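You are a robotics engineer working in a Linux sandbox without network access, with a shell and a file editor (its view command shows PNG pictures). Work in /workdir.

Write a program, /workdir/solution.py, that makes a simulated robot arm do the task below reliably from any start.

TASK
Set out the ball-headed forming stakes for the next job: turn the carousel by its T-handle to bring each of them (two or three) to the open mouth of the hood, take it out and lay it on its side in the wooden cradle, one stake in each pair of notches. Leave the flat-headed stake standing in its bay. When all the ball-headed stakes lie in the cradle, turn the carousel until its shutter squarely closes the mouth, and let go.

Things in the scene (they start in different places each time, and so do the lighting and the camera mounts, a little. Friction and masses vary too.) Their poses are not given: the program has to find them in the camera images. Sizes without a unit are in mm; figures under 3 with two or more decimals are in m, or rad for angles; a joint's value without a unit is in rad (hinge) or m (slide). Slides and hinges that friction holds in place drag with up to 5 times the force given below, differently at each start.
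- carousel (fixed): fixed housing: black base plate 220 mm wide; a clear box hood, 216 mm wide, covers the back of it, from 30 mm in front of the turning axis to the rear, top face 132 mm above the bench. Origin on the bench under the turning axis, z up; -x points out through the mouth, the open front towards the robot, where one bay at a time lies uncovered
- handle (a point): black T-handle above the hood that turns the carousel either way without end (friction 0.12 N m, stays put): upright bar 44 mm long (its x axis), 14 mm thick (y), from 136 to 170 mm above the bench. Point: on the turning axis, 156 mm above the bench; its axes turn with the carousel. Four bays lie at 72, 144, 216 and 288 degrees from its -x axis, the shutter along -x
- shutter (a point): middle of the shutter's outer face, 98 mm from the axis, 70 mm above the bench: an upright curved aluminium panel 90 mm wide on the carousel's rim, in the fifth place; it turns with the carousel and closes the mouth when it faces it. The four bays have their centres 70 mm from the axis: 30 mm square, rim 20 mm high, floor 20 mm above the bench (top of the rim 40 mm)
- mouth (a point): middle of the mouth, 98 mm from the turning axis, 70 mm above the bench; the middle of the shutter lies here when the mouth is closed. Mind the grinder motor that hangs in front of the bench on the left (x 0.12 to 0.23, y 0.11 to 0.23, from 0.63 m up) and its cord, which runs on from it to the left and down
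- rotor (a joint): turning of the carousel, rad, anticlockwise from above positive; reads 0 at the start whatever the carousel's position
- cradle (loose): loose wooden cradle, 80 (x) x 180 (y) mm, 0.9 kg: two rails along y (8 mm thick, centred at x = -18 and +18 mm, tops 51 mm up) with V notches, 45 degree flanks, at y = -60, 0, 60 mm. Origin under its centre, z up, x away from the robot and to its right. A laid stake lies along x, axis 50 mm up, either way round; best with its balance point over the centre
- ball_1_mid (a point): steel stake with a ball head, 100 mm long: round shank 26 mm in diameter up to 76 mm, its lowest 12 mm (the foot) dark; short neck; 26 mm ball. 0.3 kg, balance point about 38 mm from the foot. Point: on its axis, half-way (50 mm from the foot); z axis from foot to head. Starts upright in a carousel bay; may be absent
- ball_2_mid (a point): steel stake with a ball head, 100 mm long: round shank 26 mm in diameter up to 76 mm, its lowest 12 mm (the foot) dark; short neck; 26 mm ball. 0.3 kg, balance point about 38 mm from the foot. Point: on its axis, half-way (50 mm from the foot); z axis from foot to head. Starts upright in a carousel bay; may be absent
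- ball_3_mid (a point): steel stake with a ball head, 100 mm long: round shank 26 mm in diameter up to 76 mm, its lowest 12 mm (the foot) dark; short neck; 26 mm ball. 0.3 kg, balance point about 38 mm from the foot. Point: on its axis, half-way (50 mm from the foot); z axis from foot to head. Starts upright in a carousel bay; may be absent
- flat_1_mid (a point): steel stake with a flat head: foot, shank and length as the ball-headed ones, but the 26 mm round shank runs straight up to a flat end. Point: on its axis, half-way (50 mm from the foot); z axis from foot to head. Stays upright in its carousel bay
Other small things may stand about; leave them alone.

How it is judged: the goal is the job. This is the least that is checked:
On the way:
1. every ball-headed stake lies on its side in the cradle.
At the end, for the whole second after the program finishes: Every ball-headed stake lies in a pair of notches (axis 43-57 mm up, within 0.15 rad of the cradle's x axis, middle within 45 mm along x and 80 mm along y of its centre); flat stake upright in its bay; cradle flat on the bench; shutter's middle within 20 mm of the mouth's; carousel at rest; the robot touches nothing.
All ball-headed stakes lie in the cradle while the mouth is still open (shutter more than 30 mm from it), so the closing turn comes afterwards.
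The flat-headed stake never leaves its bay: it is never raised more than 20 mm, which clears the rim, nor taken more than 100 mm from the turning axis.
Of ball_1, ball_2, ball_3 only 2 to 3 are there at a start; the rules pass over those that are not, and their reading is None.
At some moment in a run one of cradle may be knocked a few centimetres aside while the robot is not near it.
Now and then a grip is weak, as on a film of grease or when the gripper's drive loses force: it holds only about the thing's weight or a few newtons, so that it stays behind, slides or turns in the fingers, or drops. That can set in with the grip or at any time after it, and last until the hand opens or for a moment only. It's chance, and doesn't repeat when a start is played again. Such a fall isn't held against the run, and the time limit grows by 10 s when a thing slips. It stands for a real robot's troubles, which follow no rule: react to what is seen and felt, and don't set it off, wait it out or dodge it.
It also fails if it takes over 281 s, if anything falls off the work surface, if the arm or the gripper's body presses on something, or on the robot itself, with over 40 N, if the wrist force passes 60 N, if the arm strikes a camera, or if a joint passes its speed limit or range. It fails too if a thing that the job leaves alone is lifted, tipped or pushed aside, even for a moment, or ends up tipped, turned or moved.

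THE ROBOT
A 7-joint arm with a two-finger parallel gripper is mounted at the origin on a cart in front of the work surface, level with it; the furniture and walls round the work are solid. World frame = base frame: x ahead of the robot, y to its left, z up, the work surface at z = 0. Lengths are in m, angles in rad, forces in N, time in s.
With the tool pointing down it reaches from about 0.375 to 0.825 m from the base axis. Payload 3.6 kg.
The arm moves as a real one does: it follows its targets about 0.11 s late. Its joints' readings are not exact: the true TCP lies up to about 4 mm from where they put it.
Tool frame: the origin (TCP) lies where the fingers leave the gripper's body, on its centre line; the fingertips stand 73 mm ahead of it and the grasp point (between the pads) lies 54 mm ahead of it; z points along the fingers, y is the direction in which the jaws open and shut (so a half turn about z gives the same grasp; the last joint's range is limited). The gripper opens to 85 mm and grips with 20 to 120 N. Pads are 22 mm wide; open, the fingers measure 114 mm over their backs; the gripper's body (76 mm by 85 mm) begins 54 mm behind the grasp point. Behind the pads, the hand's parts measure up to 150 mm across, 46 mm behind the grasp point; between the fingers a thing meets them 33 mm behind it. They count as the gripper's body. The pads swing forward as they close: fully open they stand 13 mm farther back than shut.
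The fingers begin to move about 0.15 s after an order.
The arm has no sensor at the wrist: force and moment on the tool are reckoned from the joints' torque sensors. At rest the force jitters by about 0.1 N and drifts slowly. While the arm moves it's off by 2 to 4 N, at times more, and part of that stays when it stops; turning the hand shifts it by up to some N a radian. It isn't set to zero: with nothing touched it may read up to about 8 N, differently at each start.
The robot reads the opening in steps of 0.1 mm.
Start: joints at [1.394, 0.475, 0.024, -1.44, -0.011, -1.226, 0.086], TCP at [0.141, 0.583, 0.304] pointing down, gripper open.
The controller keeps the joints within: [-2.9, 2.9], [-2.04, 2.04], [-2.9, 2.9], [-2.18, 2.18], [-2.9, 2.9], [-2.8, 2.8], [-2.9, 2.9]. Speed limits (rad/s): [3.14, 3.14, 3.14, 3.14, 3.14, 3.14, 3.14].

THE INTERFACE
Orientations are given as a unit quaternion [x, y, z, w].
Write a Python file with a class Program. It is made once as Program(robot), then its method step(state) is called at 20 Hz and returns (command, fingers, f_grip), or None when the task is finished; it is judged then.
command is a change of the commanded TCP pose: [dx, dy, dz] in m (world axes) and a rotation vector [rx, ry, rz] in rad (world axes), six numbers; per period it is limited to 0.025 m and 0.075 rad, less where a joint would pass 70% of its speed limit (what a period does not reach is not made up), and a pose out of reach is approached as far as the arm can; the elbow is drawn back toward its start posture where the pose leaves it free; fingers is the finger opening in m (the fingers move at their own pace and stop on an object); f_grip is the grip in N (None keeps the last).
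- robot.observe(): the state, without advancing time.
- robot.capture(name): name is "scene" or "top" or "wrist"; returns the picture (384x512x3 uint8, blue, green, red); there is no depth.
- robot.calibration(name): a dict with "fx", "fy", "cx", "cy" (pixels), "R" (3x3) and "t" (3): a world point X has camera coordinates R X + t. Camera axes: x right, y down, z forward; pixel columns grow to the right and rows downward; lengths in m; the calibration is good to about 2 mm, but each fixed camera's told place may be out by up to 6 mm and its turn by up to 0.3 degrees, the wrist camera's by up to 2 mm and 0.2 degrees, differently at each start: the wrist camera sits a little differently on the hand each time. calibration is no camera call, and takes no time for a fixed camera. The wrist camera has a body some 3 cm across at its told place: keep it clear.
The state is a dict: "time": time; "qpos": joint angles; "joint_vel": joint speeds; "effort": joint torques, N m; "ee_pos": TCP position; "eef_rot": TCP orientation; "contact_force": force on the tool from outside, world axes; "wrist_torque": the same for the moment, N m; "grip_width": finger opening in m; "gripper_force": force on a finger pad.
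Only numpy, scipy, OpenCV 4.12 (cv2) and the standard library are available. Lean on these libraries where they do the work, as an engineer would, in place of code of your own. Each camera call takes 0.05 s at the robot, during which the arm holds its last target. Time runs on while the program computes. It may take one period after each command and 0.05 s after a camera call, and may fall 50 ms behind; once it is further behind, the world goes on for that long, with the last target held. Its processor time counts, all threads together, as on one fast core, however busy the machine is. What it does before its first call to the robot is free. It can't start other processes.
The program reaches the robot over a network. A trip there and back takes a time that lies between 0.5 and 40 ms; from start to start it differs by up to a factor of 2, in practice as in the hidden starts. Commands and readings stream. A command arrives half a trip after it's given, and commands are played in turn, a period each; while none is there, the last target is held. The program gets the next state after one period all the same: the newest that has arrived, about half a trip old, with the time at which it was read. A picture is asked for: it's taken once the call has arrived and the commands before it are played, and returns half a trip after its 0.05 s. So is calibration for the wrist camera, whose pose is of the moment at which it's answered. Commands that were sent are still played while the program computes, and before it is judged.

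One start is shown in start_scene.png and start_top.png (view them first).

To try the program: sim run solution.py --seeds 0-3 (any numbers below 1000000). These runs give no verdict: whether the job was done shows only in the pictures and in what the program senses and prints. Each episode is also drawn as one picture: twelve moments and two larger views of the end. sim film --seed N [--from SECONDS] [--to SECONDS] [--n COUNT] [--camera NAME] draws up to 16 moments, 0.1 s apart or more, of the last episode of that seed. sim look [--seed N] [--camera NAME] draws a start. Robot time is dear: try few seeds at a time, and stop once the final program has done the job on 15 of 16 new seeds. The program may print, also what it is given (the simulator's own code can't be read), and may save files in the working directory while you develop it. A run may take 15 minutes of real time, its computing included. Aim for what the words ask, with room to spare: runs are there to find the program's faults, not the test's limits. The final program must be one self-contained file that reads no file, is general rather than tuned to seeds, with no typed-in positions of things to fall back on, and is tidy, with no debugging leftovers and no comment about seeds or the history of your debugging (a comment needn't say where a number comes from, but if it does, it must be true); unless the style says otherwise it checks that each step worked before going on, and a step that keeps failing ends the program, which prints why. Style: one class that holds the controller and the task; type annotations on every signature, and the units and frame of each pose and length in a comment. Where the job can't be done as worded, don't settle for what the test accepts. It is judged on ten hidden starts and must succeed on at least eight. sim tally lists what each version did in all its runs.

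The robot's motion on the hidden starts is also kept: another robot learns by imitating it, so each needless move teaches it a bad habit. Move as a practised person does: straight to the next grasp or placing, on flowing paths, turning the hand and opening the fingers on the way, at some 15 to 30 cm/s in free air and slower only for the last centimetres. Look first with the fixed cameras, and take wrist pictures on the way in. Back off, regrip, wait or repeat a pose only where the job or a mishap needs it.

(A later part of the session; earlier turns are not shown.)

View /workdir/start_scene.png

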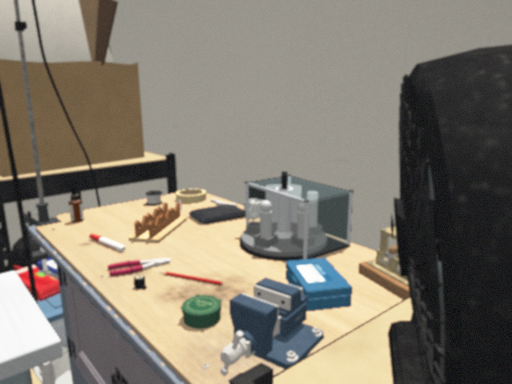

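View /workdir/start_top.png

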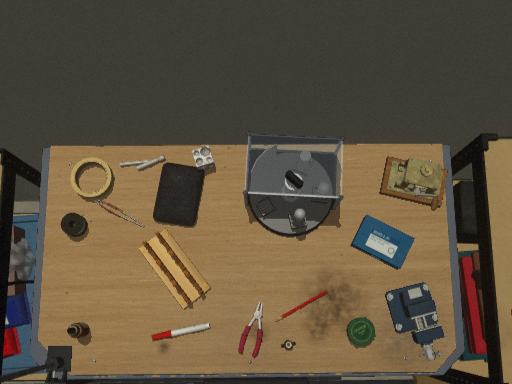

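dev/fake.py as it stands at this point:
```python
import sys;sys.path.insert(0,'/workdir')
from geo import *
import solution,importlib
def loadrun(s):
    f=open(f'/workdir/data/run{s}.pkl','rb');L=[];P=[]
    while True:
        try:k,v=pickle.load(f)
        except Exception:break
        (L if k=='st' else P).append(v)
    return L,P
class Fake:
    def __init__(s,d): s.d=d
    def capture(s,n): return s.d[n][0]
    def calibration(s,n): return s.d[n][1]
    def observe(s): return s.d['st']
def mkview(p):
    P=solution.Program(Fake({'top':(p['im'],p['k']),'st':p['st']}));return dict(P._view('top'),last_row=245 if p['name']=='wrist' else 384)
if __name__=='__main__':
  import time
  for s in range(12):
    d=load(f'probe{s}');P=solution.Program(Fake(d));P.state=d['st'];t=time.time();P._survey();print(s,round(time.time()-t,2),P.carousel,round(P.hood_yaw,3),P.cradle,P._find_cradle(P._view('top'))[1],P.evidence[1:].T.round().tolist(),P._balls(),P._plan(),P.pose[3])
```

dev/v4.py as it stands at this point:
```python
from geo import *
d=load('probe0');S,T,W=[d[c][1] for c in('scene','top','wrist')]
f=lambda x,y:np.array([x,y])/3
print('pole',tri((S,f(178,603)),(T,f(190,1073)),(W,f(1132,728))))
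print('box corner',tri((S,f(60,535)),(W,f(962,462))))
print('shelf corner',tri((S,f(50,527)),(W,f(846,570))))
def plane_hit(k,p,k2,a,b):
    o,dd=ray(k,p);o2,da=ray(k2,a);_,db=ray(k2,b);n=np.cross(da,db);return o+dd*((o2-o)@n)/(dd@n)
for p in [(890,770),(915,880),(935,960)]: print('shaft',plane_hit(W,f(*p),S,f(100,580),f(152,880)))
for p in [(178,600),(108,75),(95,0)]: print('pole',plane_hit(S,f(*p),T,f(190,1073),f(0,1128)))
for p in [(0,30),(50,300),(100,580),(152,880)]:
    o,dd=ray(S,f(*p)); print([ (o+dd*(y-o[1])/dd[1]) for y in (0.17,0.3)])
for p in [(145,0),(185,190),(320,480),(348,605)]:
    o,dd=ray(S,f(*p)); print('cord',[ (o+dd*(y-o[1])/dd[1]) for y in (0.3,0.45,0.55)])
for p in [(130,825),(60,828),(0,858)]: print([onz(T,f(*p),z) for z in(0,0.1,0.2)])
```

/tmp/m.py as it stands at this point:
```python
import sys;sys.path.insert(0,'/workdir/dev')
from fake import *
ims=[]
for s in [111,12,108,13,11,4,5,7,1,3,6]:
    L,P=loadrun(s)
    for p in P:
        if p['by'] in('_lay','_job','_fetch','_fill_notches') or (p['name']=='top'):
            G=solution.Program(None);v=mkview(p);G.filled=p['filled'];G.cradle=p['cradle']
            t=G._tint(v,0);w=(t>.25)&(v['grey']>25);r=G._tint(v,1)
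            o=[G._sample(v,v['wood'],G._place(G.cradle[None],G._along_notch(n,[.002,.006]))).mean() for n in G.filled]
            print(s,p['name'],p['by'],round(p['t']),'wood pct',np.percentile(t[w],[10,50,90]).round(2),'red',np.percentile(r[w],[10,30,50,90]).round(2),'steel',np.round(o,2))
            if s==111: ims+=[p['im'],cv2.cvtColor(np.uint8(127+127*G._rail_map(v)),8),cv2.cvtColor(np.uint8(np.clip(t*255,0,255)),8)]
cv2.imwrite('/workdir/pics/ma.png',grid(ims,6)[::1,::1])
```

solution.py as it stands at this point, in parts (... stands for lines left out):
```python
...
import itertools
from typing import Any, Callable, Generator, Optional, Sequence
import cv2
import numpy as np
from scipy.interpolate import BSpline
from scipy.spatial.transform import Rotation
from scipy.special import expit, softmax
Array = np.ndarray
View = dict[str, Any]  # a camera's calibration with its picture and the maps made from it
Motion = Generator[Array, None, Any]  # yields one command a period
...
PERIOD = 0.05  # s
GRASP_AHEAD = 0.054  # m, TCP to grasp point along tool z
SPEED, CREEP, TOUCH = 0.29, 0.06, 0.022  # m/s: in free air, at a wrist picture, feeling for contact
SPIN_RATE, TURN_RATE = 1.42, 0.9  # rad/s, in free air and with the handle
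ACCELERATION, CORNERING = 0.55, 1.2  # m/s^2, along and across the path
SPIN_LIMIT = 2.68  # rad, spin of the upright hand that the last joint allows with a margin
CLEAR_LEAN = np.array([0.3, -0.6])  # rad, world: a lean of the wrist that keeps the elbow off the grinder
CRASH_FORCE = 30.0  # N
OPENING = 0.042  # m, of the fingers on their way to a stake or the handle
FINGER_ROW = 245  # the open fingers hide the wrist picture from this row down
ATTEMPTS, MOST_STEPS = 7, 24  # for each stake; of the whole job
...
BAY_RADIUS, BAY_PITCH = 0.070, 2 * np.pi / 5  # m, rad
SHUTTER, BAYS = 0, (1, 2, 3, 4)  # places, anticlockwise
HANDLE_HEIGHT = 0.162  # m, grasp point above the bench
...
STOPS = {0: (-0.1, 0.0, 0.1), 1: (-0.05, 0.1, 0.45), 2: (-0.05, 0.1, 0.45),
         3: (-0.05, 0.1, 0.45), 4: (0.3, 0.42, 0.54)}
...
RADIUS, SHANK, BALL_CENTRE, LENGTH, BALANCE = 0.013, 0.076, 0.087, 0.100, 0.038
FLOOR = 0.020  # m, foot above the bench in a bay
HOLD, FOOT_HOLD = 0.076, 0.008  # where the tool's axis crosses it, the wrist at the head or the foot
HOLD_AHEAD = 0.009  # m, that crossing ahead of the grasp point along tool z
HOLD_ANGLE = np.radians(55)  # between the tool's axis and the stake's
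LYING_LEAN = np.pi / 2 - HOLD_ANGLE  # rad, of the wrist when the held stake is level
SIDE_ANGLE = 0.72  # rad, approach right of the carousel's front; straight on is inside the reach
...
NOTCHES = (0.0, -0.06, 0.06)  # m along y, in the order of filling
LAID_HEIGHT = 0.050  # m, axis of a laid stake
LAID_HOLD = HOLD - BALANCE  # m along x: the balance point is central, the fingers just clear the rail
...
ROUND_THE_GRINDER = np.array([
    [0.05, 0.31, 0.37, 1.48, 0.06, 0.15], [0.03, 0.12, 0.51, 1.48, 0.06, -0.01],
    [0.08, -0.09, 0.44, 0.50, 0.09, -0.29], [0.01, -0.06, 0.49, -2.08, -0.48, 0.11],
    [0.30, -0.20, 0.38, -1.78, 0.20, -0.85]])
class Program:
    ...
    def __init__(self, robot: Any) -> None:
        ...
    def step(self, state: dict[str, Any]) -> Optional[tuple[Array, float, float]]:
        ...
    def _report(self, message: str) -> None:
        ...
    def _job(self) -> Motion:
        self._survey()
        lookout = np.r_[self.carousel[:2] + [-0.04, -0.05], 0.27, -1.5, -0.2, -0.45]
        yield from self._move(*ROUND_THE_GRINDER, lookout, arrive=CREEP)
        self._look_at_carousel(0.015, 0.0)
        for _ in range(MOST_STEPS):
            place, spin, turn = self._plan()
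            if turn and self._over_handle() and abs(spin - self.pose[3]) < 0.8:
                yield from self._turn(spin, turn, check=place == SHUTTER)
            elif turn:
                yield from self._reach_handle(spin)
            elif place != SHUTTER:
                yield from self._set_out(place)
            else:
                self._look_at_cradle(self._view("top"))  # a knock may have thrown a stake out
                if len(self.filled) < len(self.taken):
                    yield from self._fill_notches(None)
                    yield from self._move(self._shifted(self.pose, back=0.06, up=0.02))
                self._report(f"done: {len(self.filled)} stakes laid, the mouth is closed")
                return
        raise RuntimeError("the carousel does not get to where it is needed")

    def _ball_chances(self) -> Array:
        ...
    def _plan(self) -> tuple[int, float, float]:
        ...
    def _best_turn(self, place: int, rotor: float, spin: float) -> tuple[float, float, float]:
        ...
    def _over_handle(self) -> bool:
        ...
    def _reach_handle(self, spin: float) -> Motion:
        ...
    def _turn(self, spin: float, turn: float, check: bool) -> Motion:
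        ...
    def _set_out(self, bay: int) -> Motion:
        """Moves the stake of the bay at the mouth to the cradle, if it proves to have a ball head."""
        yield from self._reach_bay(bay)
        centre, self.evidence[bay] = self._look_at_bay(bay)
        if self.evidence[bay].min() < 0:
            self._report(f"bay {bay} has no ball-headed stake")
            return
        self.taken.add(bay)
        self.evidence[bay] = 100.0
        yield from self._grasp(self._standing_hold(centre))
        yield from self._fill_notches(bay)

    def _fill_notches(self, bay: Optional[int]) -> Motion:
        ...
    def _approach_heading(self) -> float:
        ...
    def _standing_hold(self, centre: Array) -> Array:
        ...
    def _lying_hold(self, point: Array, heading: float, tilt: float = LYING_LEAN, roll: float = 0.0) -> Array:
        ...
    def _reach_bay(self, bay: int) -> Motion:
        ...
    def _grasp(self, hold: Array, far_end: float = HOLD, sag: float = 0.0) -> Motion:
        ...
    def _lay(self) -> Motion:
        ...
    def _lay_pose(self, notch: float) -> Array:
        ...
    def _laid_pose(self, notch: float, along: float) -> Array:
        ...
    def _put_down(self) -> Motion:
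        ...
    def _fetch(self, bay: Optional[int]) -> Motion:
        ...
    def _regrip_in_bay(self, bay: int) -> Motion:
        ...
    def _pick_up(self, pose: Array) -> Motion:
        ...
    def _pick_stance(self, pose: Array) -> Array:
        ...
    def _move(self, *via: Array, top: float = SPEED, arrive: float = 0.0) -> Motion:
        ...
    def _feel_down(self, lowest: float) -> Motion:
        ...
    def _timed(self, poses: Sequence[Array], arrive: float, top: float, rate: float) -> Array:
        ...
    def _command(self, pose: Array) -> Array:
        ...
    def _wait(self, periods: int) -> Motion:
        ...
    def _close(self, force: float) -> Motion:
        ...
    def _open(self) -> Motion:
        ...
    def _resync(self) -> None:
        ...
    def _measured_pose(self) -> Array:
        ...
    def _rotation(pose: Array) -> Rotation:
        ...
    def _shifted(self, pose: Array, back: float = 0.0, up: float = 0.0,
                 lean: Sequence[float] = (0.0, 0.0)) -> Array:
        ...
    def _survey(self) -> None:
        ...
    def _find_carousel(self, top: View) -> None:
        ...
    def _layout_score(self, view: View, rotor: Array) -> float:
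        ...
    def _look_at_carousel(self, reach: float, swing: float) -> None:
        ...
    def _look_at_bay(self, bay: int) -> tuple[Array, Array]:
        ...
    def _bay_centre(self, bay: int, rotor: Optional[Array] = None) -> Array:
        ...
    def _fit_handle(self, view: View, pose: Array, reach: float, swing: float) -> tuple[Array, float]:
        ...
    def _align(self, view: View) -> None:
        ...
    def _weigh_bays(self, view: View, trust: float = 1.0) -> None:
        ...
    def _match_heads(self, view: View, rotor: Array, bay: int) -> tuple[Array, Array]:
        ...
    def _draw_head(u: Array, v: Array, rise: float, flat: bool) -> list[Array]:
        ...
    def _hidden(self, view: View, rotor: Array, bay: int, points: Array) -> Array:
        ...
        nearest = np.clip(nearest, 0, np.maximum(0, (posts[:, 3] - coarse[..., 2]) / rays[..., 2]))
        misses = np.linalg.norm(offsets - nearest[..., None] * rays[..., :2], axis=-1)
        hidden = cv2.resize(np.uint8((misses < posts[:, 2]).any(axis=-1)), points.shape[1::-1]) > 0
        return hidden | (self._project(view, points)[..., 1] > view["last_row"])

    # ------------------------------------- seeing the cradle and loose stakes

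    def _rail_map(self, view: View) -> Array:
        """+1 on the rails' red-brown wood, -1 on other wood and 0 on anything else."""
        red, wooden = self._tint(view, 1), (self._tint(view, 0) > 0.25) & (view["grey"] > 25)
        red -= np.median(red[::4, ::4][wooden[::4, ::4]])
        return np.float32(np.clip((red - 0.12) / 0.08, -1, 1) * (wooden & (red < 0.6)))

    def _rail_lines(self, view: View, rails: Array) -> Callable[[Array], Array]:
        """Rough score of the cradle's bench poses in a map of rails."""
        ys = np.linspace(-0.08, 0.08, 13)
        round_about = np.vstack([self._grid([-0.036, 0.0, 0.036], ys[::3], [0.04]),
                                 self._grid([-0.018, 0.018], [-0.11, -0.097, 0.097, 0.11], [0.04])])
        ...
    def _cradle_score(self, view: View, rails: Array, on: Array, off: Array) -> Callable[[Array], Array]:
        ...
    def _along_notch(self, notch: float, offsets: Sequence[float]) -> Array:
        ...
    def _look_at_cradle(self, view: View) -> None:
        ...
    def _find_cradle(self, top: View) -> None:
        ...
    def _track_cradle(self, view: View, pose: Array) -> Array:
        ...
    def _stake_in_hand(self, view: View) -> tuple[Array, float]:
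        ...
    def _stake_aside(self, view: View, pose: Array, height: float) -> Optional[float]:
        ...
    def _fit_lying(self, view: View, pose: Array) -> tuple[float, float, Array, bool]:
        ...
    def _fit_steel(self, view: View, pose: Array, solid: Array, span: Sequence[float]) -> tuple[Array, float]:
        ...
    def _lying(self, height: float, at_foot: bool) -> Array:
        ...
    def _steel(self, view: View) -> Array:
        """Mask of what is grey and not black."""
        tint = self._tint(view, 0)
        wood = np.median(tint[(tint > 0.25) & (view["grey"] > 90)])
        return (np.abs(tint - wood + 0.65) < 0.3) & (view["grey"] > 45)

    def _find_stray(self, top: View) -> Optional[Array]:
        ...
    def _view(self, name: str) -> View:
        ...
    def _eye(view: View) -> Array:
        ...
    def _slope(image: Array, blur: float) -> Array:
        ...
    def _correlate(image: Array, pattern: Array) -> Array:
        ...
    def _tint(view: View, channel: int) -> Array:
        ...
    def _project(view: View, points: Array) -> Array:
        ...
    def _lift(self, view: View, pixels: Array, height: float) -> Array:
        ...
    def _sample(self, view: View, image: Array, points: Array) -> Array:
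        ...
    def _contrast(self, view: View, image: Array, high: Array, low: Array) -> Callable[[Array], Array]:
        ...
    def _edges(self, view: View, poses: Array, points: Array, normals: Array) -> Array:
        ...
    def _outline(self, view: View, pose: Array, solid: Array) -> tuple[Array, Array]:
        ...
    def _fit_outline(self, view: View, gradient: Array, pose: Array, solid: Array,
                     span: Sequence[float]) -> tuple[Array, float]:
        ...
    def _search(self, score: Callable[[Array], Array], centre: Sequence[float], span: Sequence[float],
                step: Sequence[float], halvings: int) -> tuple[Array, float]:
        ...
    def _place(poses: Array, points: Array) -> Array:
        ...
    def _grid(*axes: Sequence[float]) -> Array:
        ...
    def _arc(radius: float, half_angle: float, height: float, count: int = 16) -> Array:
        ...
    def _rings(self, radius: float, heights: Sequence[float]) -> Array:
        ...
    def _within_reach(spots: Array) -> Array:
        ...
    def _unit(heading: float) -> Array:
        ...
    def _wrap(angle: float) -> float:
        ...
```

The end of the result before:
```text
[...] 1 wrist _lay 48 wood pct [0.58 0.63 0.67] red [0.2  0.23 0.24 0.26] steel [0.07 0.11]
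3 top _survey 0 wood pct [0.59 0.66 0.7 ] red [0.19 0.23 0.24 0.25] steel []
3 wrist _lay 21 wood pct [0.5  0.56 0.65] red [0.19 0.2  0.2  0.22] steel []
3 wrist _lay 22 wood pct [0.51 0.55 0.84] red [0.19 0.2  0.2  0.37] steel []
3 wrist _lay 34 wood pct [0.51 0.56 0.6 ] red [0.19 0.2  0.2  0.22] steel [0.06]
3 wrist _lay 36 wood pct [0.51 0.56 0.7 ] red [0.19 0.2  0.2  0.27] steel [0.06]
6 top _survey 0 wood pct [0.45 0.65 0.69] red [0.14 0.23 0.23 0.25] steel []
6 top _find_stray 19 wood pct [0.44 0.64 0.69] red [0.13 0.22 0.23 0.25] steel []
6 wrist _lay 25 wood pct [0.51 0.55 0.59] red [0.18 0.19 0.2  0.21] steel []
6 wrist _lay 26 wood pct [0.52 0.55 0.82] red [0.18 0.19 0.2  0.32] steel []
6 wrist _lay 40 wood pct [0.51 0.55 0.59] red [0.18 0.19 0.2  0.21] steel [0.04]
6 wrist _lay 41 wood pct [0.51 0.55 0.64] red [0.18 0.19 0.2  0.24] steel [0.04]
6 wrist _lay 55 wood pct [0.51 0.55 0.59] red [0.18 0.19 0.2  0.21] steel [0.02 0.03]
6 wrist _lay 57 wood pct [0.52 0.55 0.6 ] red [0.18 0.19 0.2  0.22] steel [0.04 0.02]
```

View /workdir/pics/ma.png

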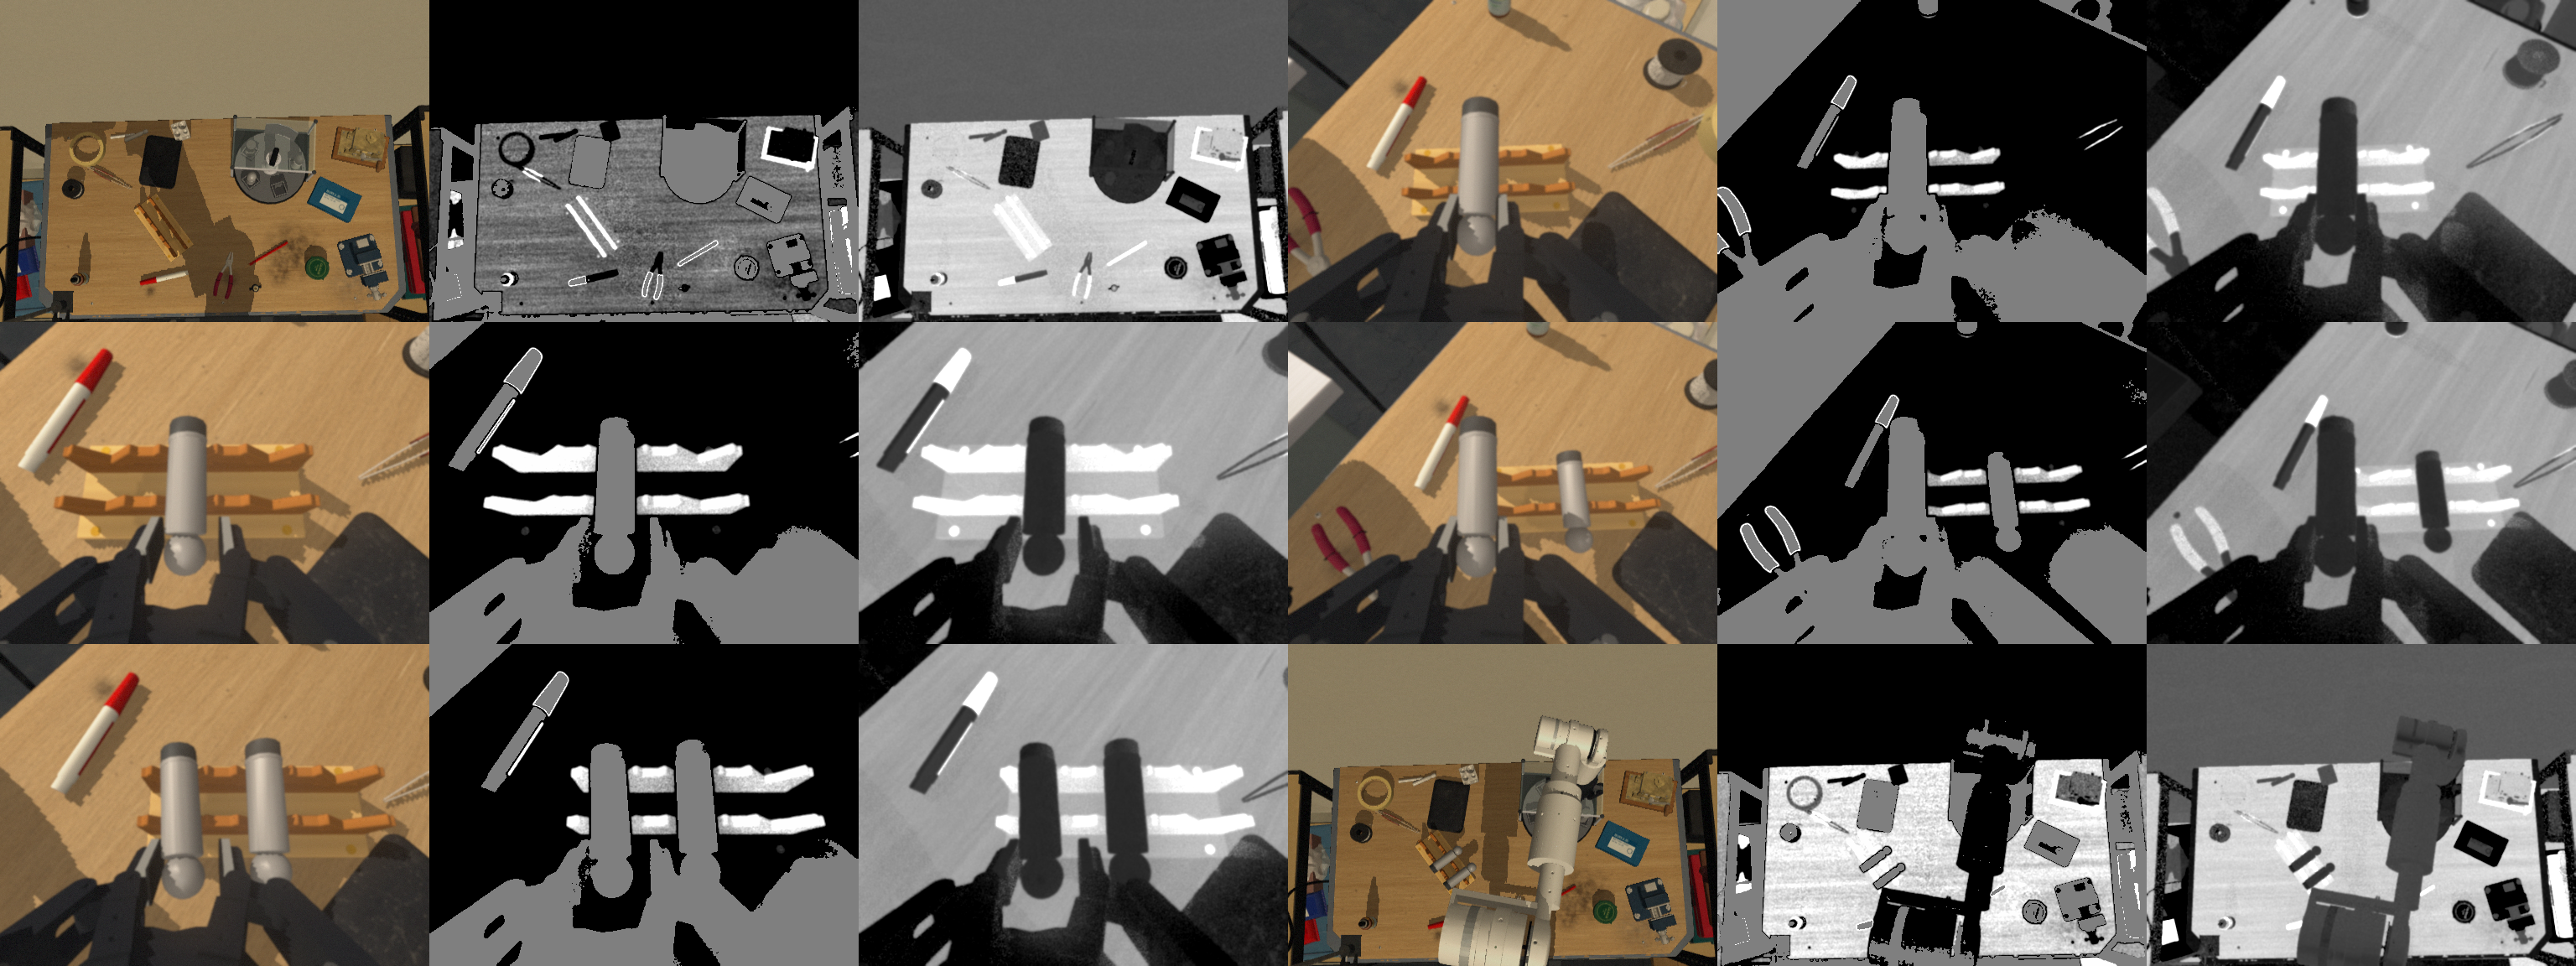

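```bash
cd /workdir && export OMP_NUM_THREADS=1 && cp solution.py dev/v4.py && python3 - <<'E'
s=open('solution.py').read()
def rep(a,b):
    global s
    assert s.count(a)==1,a
    s=s.replace(a,b)
rep('''    def _rail_map(self, view: View) -> Array:
        """+1 on the rails' red-brown wood, -1 on other wood and 0 on anything else."""
        red, wooden = self._tint(view, 1), (self._tint(view, 0) > 0.25) & (view["grey"] > 25)
        red -= np.median(red[::4, ::4][wooden[::4, ::4]])
        return np.float32(np.clip((red - 0.12) / 0.08, -1, 1) * (wooden & (red < 0.6)))
''','''    def _beyond_bench(self, view: View) -> Array:
        """Maps of the blue and the green tint less the bench's, the warmest large area in any light."""
        tints = np.array([self._tint(view, 0), self._tint(view, 1)])
        lit = tints[:, ::4, ::4][:, view["grey"][::4, ::4] > 25]
        bench = lit[:, np.abs(lit[0] - np.percentile(lit[0], 80)) < 0.1]
        return tints - np.median(bench, axis=1)[:, None, None]

    def _rail_map(self, view: View) -> Array:
        """+1 on the rails' red-brown wood, -1 on other wood and 0 on anything else."""
        warm, red = self._beyond_bench(view)
        wooden = (warm > -0.3) & (red < 0.6) & (view["grey"] > 25)
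        return np.float32(np.clip((red - 0.12) / 0.08, -1, 1) * wooden)
''')
rep('''        tint = self._tint(view, 0)
        wood = np.median(tint[(tint > 0.25) & (view["grey"] > 90)])
        return (np.abs(tint - wood + 0.65) < 0.3) & (view["grey"] > 45)
''','''        return (np.abs(self._beyond_bench(view)[0] + 0.65) < 0.3) & (view["grey"] > 45)
''')
open('solution.py','w').write(s)
E
cat > /tmp/m.py <<'E'
import sys;sys.path.insert(0,'/workdir/dev')
from fake import *
import v4
np.set_printoptions(precision=3,suppress=True,linewidth=200)
def spy(C):
    class S(C):
        def _search(s,*a): r=super()._search(*a);s.sc=r[1];return r
    return S
ims=[]
for s in [111,12,108,13,11,4,5,7,1,3,6,8,0,2]:
    L,P=loadrun(s)
    for p in P:
        if p['by'] in('_lay','_job','_fetch','_fill_notches') or (p['name']=='top'):
            v=mkview(p);o=[]
            for C in (v4.Program,solution.Program):
                G=spy(C)(None);G.filled=list(p['filled']);G.cradle=p['cradle']
                try: G._find_cradle(v) if p['by']=='_survey' else G._look_at_cradle(v)
                except RuntimeError: pass
                o.append((G.cradle,G.sc,len(G.filled)))
            b=(G._tint(v,0)-G._beyond_bench(v)[0])[0,0],(G._tint(v,1)-G._beyond_bench(v)[1])[0,0]
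            print(s,p['name'],p['by'],round(p['t']),'bench %.2f %.2f'%b,o[1][0]-o[0][0],'%.2f %.2f'%(o[0][1],o[1][1]),len(p['filled']),o[0][2],o[1][2])
            if p['name']=='top' and (s in(111,13) or s==108 and round(p['t'])in(0,34)): ims+=[p['im'],cv2.cvtColor(np.uint8(127+127*G._rail_map(v)),8),cv2.cvtColor(np.uint8(G._steel(v))*255,8)]
cv2.imwrite('/workdir/pics/ma.png',cv2.resize(grid(ims,6),None,fx=.7,fy=.7,interpolation=3))
for s in range(12):
    d=load(f'probe{s}');o=[]
    for C in (v4.Program,solution.Program):
        P=spy(C)(Fake(d));P.state=d['st'];P._survey();o.append((P.cradle,P.sc))
    print(s,o[1][0]-o[0][0],'%.2f %.2f'%(o[0][1],o[1][1]))
E
cd dev; python3 /tmp/m.py
```

View /workdir/pics/ma.png

```text
111 top _survey 0 bench 0.82 0.29 [-0.001 -0.001 -0.012] 0.87 1.71 0 0 0
111 wrist _lay 19 bench 0.65 0.24 [-0. -0.  0.] 1.12 1.10 0 0 0
111 wrist _lay 20 bench 0.65 0.24 [0. 0. 0.] 1.32 1.31 0 0 0
111 wrist _lay 33 bench 0.64 0.24 [-0.004 -0.003 -0.009] 1.03 1.21 1 1 1
111 wrist _lay 34 bench 0.64 0.24 [0.001 0.001 0.004] 1.13 1.14 1 1 1
111 top _job 41 bench 0.83 0.29 [-0.005 -0.007 -0.012] 0.37 1.36 2 2 2
12 top _survey 0 bench 0.65 0.22 [0. 0. 0.] 1.34 1.33 0 0 0
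12 wrist _lay 13 bench 0.52 0.19 [0.    0.    0.004] 1.08 1.08 0 0 0
12 wrist _lay 15 bench 0.52 0.19 [0. 0. 0.] 1.26 1.26 0 0 0
12 wrist _lay 29 bench 0.52 0.19 [0. 0. 0.] 1.12 1.12 1 1 1
12 wrist _lay 31 bench 0.52 0.19 [0. 0. 0.] 1.24 1.24 1 1 1
12 wrist _lay 45 bench 0.53 0.19 [0. 0. 0.] 1.10 1.10 2 2 2
12 wrist _lay 46 bench 0.53 0.19 [0.002 0.001 0.011] 1.10 1.14 2 2 2
12 top _job 53 bench 0.66 0.23 [0.001 0.    0.013] 1.12 1.05 3 3 3
108 top _survey 0 bench 0.84 0.28 [0.004 0.002 0.   ] 1.56 1.73 0 0 0
108 top _find_stray 14 bench 0.83 0.27 [0. 0. 0.] 1.57 1.77 0 0 0
108 top _find_stray 14 bench 0.83 0.27 [0. 0. 0.] 1.57 1.77 0 0 0
108 wrist _lay 20 bench 0.67 0.26 [0. 0. 0.] 1.21 1.22 0 0 0
108 wrist _lay 21 bench 0.67 0.26 [0. 0. 0.] 1.39 1.39 0 0 0
108 top _find_stray 34 bench 0.83 0.27 [-0.     0.001  0.012] 1.54 1.67 1 0 0
108 top _find_stray 35 bench 0.83 0.27 [-0.002  0.     0.012] 1.51 1.67 1 0 0
108 wrist _lay 40 bench 0.67 0.26 [0. 0. 0.] 1.54 1.54 1 0 0
108 wrist _lay 49 bench 0.67 0.26 [0.002 0.001 0.004] 1.50 1.51 1 0 0
108 wrist _lay 50 bench 0.67 0.26 [0. 0. 0.] 1.44 1.44 1 0 0
13 top _survey 0 bench 0.65 0.22 [0. 0. 0.] 1.65 1.65 0 0 0
13 top _fetch 11 bench 0.65 0.22 [0. 0. 0.] 1.64 1.64 0 0 0
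13 wrist _lay 17 bench 0.53 0.20 [0.001 0.001 0.004] 1.01 1.01 0 0 0
13 wrist _lay 19 bench 0.53 0.20 [0. 0. 0.] 1.19 1.19 0 0 0
13 wrist _lay 36 bench 0.53 0.19 [0.    0.    0.004] 1.15 1.16 1 1 1
13 wrist _lay 45 bench 0.53 0.19 [0.001 0.001 0.002] 1.05 1.02 1 1 1
13 wrist _lay 47 bench 0.52 0.19 [0. 0. 0.] 1.20 1.21 1 1 1
13 top _fetch 60 bench 0.64 0.22 [0. 0. 0.] 1.55 1.55 2 2 2
11 top _survey 0 bench 0.69 0.24 [0. 0. 0.] 1.55 1.55 0 0 0
11 top _fetch 16 bench 0.68 0.24 [0. 0. 0.] 1.57 1.56 0 0 0
11 top _fetch 16 bench 0.68 0.24 [0. 0. 0.] 1.56 1.56 0 0 0
11 wrist _lay 23 bench 0.57 0.22 [0.001 0.    0.   ] 1.08 1.08 0 0 0
11 wrist _lay 24 bench 0.56 0.22 [0. 0. 0.] 1.36 1.36 0 0 0
11 top _fetch 37 bench 0.68 0.24 [0. 0. 0.] 1.58 1.56 1 1 1
11 top _fetch 37 bench 0.68 0.24 [0. 0. 0.] 1.58 1.55 1 1 1
11 wrist _lay 50 bench 0.56 0.22 [0. 0. 0.] 1.15 1.15 1 1 1
11 wrist _lay 58 bench 0.56 0.22 [0. 0. 0.] 1.19 1.19 1 1 1
11 wrist _lay 60 bench 0.56 0.22 [0. 0. 0.] 1.35 1.36 1 1 1
4 top _survey 0 bench 0.69 0.23 [0. 0. 0.] 1.44 1.42 0 0 0
4 wrist _lay 17 bench 0.57 0.21 [-0.001 -0.    -0.003] 0.97 0.96 0 0 0
4 top _find_stray 24 bench 0.69 0.22 [0. 0. 0.] 1.45 1.43 0 0 0
4 top _find_stray 24 bench 0.69 0.22 [0. 0. 0.] 1.44 1.42 0 0 0
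4 wrist _lay 29 bench 0.57 0.21 [ 0.  0. -0.] 0.93 0.93 0 0 0
4 wrist _lay 30 bench 0.57 0.21 [0. 0. 0.] 1.10 1.10 0 0 0
4 top _find_stray 42 bench 0.69 0.22 [0. 0. 0.] 1.41 1.37 1 1 1
4 top _find_stray 42 bench 0.69 0.22 [0. 0. 0.] 1.40 1.37 1 1 1
4 wrist _lay 56 bench 0.57 0.21 [-0.001 -0.001 -0.003] 0.92 0.89 1 1 1
4 wrist _lay 57 bench 0.57 0.21 [0. 0. 0.] 1.10 1.09 1 1 1
5 top _survey 0 bench 0.78 0.26 [-0.001 -0.     0.   ] 1.65 1.48 0 0 0
5 wrist _lay 13 bench 0.62 0.22 [0.002 0.003 0.006] 1.10 1.08 0 0 0
5 wrist _lay 15 bench 0.60 0.22 [-0. -0.  0.] 1.29 1.29 0 0 0
5 wrist _lay 29 bench 0.62 0.23 [0.002 0.002 0.   ] 0.99 1.00 1 1 1
5 wrist _lay 30 bench 0.60 0.22 [0. 0. 0.] 1.27 1.28 1 1 1
5 wrist _lay 43 bench 0.62 0.23 [ 0.  0. -0.] 1.04 1.05 2 2 2
5 wrist _lay 45 bench 0.63 0.23 [0. 0. 0.] 1.08 1.09 2 2 2
7 top _survey 0 bench 0.69 0.24 [-0.001 -0.001  0.   ] 1.58 1.43 0 0 0
7 wrist _lay 22 bench 0.57 0.22 [0.001 0.    0.007] 1.15 1.15 0 0 0
7 wrist _lay 24 bench 0.57 0.22 [0. 0. 0.] 1.35 1.35 0 0 0
7 wrist _lay 37 bench 0.57 0.22 [0. 0. 0.] 1.08 1.08 1 1 1
7 wrist _lay 39 bench 0.57 0.22 [-0.  0.  0.] 1.17 1.17 1 1 1
1 top _survey 0 bench 0.82 0.27 [ 0.002  0.002 -0.   ] 1.75 1.71 0 0 0
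1 wrist _lay 18 bench 0.63 0.24 [0. 0. 0.] 1.08 1.07 0 0 0
1 wrist _lay 20 bench 0.63 0.24 [-0. -0.  0.] 1.25 1.24 0 0 0
1 wrist _lay 32 bench 0.63 0.24 [-0.001 -0.     0.004] 1.07 1.09 1 1 1
1 wrist _lay 33 bench 0.63 0.24 [ 0. -0.  0.] 1.28 1.28 1 1 1
1 wrist _lay 46 bench 0.63 0.24 [ 0.001  0.    -0.005] 1.15 1.13 2 2 2
1 wrist _lay 48 bench 0.63 0.24 [-0.001 -0.001 -0.004] 1.12 1.11 2 2 2
3 top _survey 0 bench 0.66 0.24 [0. 0. 0.] 1.67 1.67 0 0 0
3 wrist _lay 21 bench 0.56 0.20 [0. 0. 0.] 1.30 1.30 0 0 0
3 wrist _lay 22 bench 0.55 0.20 [0. 0. 0.] 1.38 1.38 0 0 0
3 wrist _lay 34 bench 0.56 0.20 [0. 0. 0.] 1.13 1.13 1 1 1
3 wrist _lay 36 bench 0.56 0.20 [0. 0. 0.] 1.27 1.27 1 1 1
6 top _survey 0 bench 0.65 0.24 [0. 0. 0.] 1.40 1.39 0 0 0
6 top _find_stray 19 bench 0.65 0.23 [0. 0. 0.] 1.45 1.44 0 0 0
6 wrist _lay 25 bench 0.55 0.20 [0. 0. 0.] 1.20 1.20 0 0 0
6 wrist _lay 26 bench 0.55 0.20 [0. 0. 0.] 1.35 1.35 0 0 0
6 wrist _lay 40 bench 0.55 0.20 [0.001 0.001 0.   ] 1.18 1.18 1 1 1
6 wrist _lay 41 bench 0.54 0.20 [0. 0. 0.] 1.33 1.33 1 1 1
6 wrist _lay 55 bench 0.55 0.20 [0. 0. 0.] 1.13 1.13 2 2 2
6 wrist _lay 57 bench 0.55 0.20 [-0.001 -0.001 -0.005] 1.21 1.18 2 2 2
8 top _survey 0 bench 0.84 0.28 [0.004 0.002 0.   ] 1.56 1.73 0 0 0
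8 top _find_stray 14 bench 0.83 0.27 [0. 0. 0.] 1.57 1.77 0 0 0
8 top _find_stray 14 bench 0.83 0.27 [0. 0. 0.] 1.57 1.77 0 0 0
8 wrist _lay 20 bench 0.67 0.26 [0. 0. 0.] 1.21 1.22 0 0 0
8 wrist _lay 21 bench 0.67 0.26 [0. 0. 0.] 1.39 1.39 0 0 0
8 top _find_stray 34 bench 0.83 0.27 [-0.     0.001  0.012] 1.54 1.67 1 0 0
8 top _find_stray 35 bench 0.83 0.27 [-0.002  0.     0.012] 1.51 1.67 1 0 0
8 wrist _lay 40 bench 0.67 0.26 [0. 0. 0.] 1.54 1.54 1 0 0
8 wrist _lay 49 bench 0.67 0.26 [0.002 0.001 0.004] 1.50 1.51 1 0 0
8 wrist _lay 50 bench 0.67 0.26 [0. 0. 0.] 1.44 1.44 1 0 0
Traceback (most recent call last):
  File "/tmp/m.py", line 16, in <module>
    G=spy(C)(None);G.filled=list(p['filled']);G.cradle=p['cradle']
                                 ~^^^^^^^^^^
KeyError: 'filled'
```

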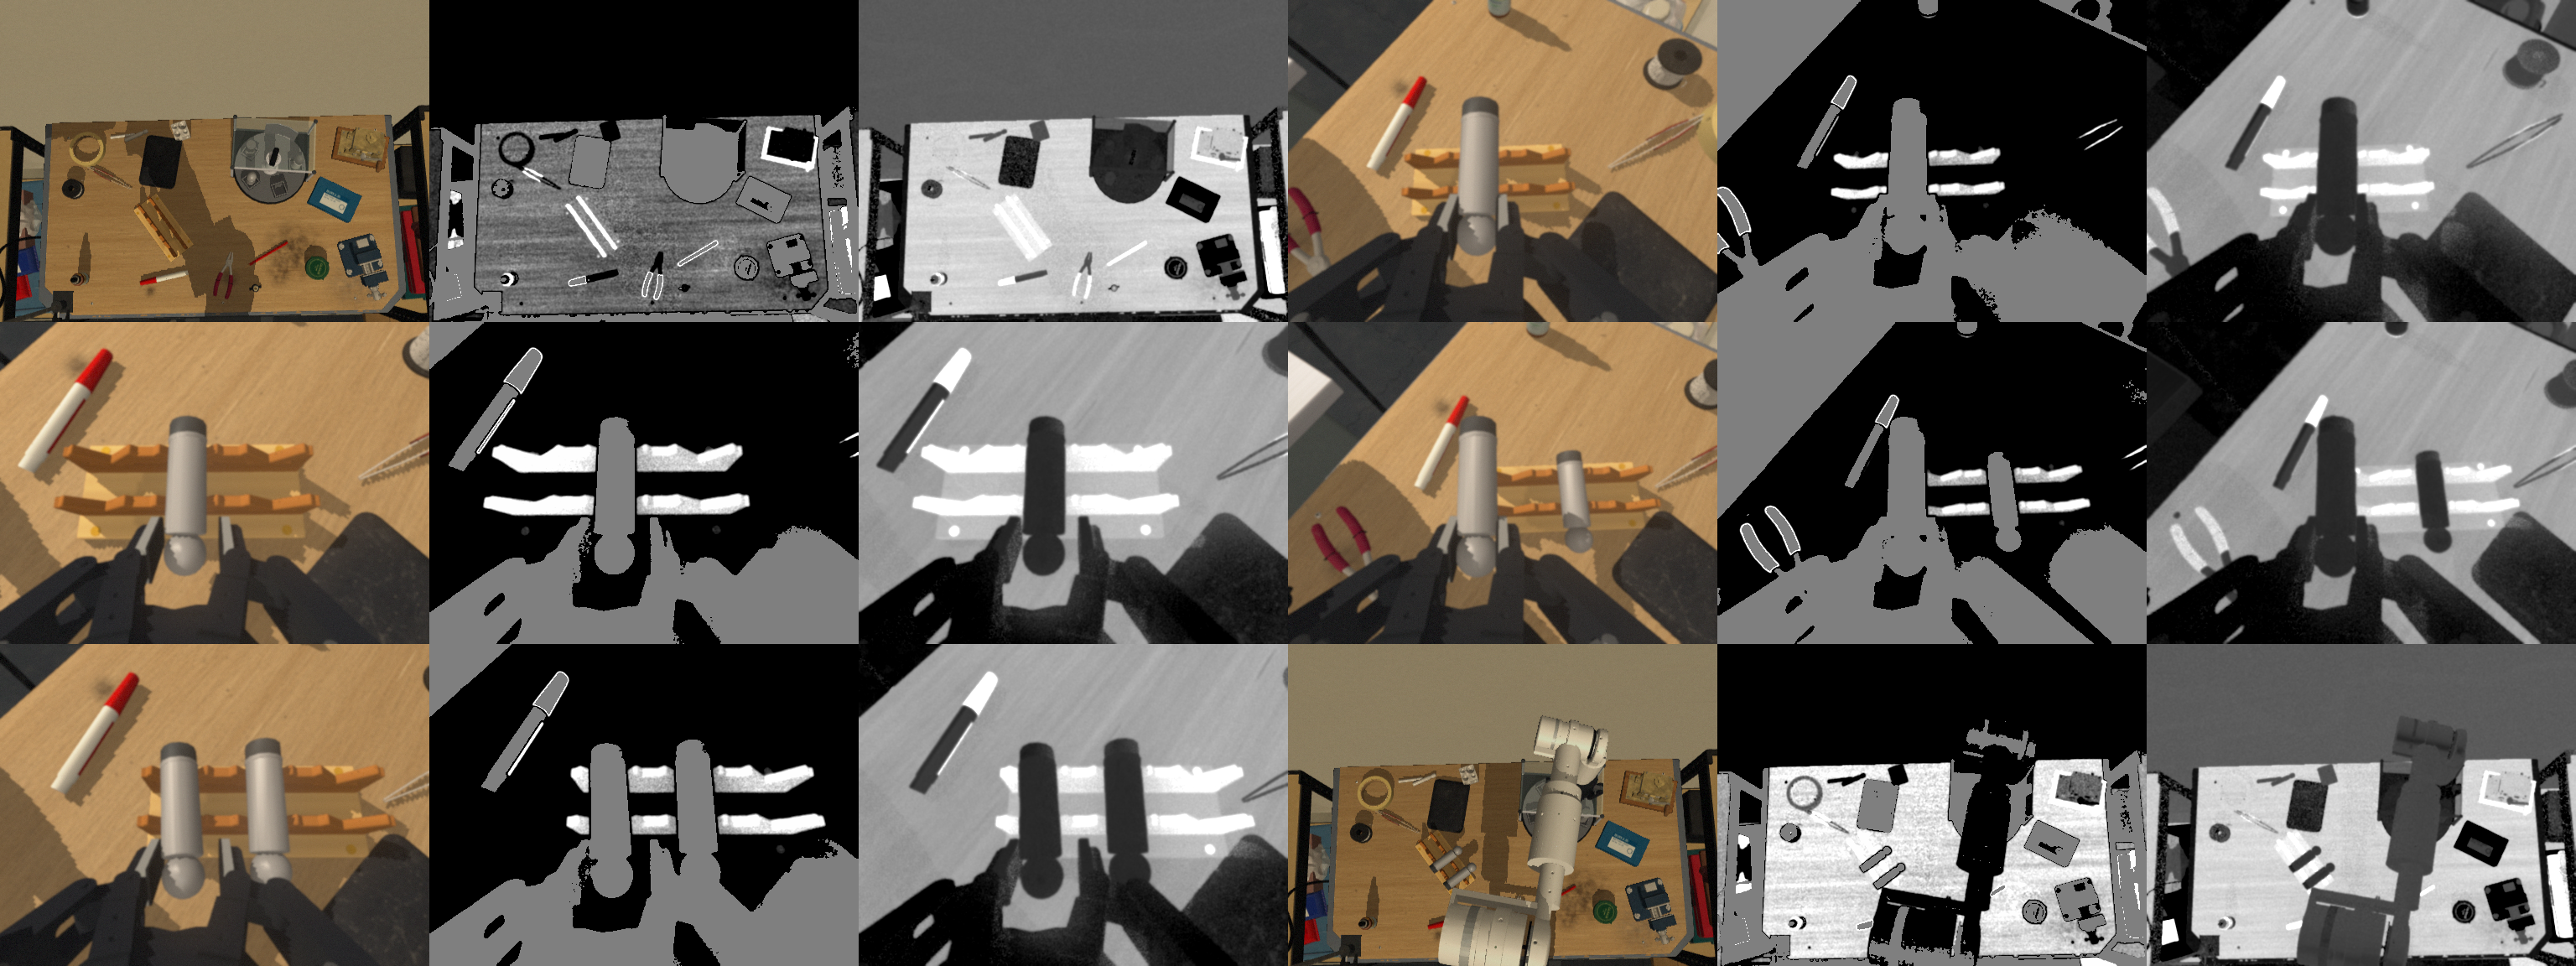

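```bash
cd /workdir && export OMP_NUM_THREADS=1 && sed -i 's/np.percentile(lit\[0\], 80)/np.percentile(lit[0], 84)/' solution.py && sed -i 's/,6,8,0,2\]/,6]/; s/^            print(s,p.*/            w=G._beyond_bench(v)[0][v["grey"]>25];print(s,p["name"],"%.2f %.2f"%((w>.1).mean(),(w>-.1).mean()),"%.2f"%o[1][1],(abs(o[1][0]-o[0][0])[:2].max()*1e3).round(),end=" | ")/' /tmp/m.py && cd dev && python3 /tmp/m.py
```

View /workdir/pics/ma.png

```text
111 top 0.03 0.42 1.71 1.0 | 111 wrist 0.04 0.58 1.10 0.0 | 111 wrist 0.09 0.67 1.31 0.0 | 111 wrist 0.04 0.54 1.21 4.0 | 111 wrist 0.07 0.65 1.14 1.0 | 111 top 0.02 0.34 1.36 7.0 | 12 top 0.02 0.37 1.33 0.0 | 12 wrist 0.03 0.61 1.08 0.0 | 12 wrist 0.09 0.73 1.26 0.0 | 12 wrist 0.03 0.57 1.12 0.0 | 12 wrist 0.07 0.69 1.24 0.0 | 12 wrist 0.02 0.60 1.10 0.0 | 12 wrist 0.05 0.68 1.14 2.0 | 12 top 0.02 0.30 1.05 1.0 | 108 top 0.02 0.37 1.73 4.0 | 108 top 0.01 0.33 1.77 0.0 | 108 top 0.01 0.33 1.77 0.0 | 108 wrist 0.03 0.61 1.22 0.0 | 108 wrist 0.08 0.68 1.39 0.0 | 108 top 0.01 0.32 1.67 1.0 | 108 top 0.01 0.32 1.67 2.0 | 108 wrist 0.05 0.57 1.54 0.0 | 108 wrist 0.05 0.58 1.51 2.0 | 108 wrist 0.08 0.71 1.44 0.0 | 13 top 0.03 0.42 1.65 0.0 | 13 top 0.02 0.35 1.64 0.0 | 13 wrist 0.04 0.59 1.01 1.0 | 13 wrist 0.09 0.71 1.19 0.0 | 13 wrist 0.04 0.56 1.16 0.0 | 13 wrist 0.04 0.54 1.02 1.0 | 13 wrist 0.07 0.65 1.21 0.0 | 13 top 0.02 0.35 1.55 0.0 | 11 top 0.03 0.41 1.55 0.0 | 11 top 0.02 0.35 1.56 0.0 | 11 top 0.02 0.35 1.56 0.0 | 11 wrist 0.04 0.59 1.08 1.0 | 11 wrist 0.07 0.69 1.36 0.0 | 11 top 0.02 0.34 1.56 0.0 | 11 top 0.02 0.34 1.55 0.0 | 11 wrist 0.04 0.57 1.15 0.0 | 11 wrist 0.04 0.57 1.19 0.0 | 11 wrist 0.07 0.67 1.36 0.0 | 4 top 0.02 0.38 1.42 0.0 | 4 wrist 0.04 0.63 0.96 1.0 | 4 top 0.01 0.33 1.43 0.0 | 4 top 0.01 0.33 1.42 0.0 | 4 wrist 0.03 0.61 0.93 0.0 | 4 wrist 0.07 0.69 1.10 0.0 | 4 top 0.01 0.33 1.37 0.0 | 4 top 0.01 0.33 1.37 0.0 | 4 wrist 0.03 0.57 0.89 1.0 | 4 wrist 0.07 0.67 1.09 0.0 | 5 top 0.02 0.36 1.48 1.0 | 5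 wrist 0.04 0.56 1.08 3.0 | 5 wrist 0.08 0.68 1.29 0.0 | 5 wrist 0.02 0.60 1.00 2.0 | 5 wrist 0.07 0.64 1.28 0.0 | 5 wrist 0.02 0.60 1.05 0.0 | 5 wrist 0.06 0.66 1.09 0.0 | 7 top 0.02 0.39 1.43 1.0 | 7 wrist 0.05 0.61 1.15 1.0 | 7 wrist 0.09 0.73 1.35 0.0 | 7 wrist 0.03 0.62 1.08 0.0 | 7 wrist 0.07 0.71 1.17 0.0 | 1 top 0.02 0.41 1.70 2.0 | 1 wrist 0.04 0.61 1.07 0.0 | 1 wrist 0.10 0.77 1.24 0.0 | 1 wrist 0.03 0.63 1.09 1.0 | 1 wrist 0.07 0.71 1.28 0.0 | 1 wrist 0.02 0.65 1.13 1.0 | 1 wrist 0.05 0.68 1.11 1.0 | 3 top 0.03 0.42 1.67 0.0 | 3 wrist 0.05 0.56 1.30 0.0 | 3 wrist 0.10 0.70 1.38 0.0 | 3 wrist 0.03 0.58 1.13 0.0 | 3 wrist 0.07 0.66 1.27 0.0 | 6 top 0.02 0.38 1.39 0.0 | 6 top 0.02 0.32 1.44 0.0 | 6 wrist 0.04 0.70 1.20 0.0 | 6 wrist 0.10 0.85 1.35 0.0 | 6 wrist 0.04 0.64 1.18 1.0 | 6 wrist 0.08 0.77 1.33 0.0 | 6 wrist 0.03 0.67 1.13 0.0 | 6 wrist 0.05 0.75 1.18 1.0 | 0 [0. 0. 0.] 1.76 1.76
1 [0.001 0.001 0.012] 1.75 1.68
2 [0. 0. 0.] 1.61 1.57
3 [0. 0. 0.] 1.67 1.67
4 [0. 0. 0.] 1.44 1.42
5 [0.    0.001 0.   ] 1.63 1.48
6 [0. 0. 0.] 1.47 1.46
7 [0.001 0.    0.   ] 1.44 1.43
8 [0.001 0.    0.012] 1.56 1.74
9 [0. 0. 0.] 1.47 1.46
10 [0.    0.    0.012] 1.59 1.65
11 [0. 0. 0.] 1.56 1.56
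```

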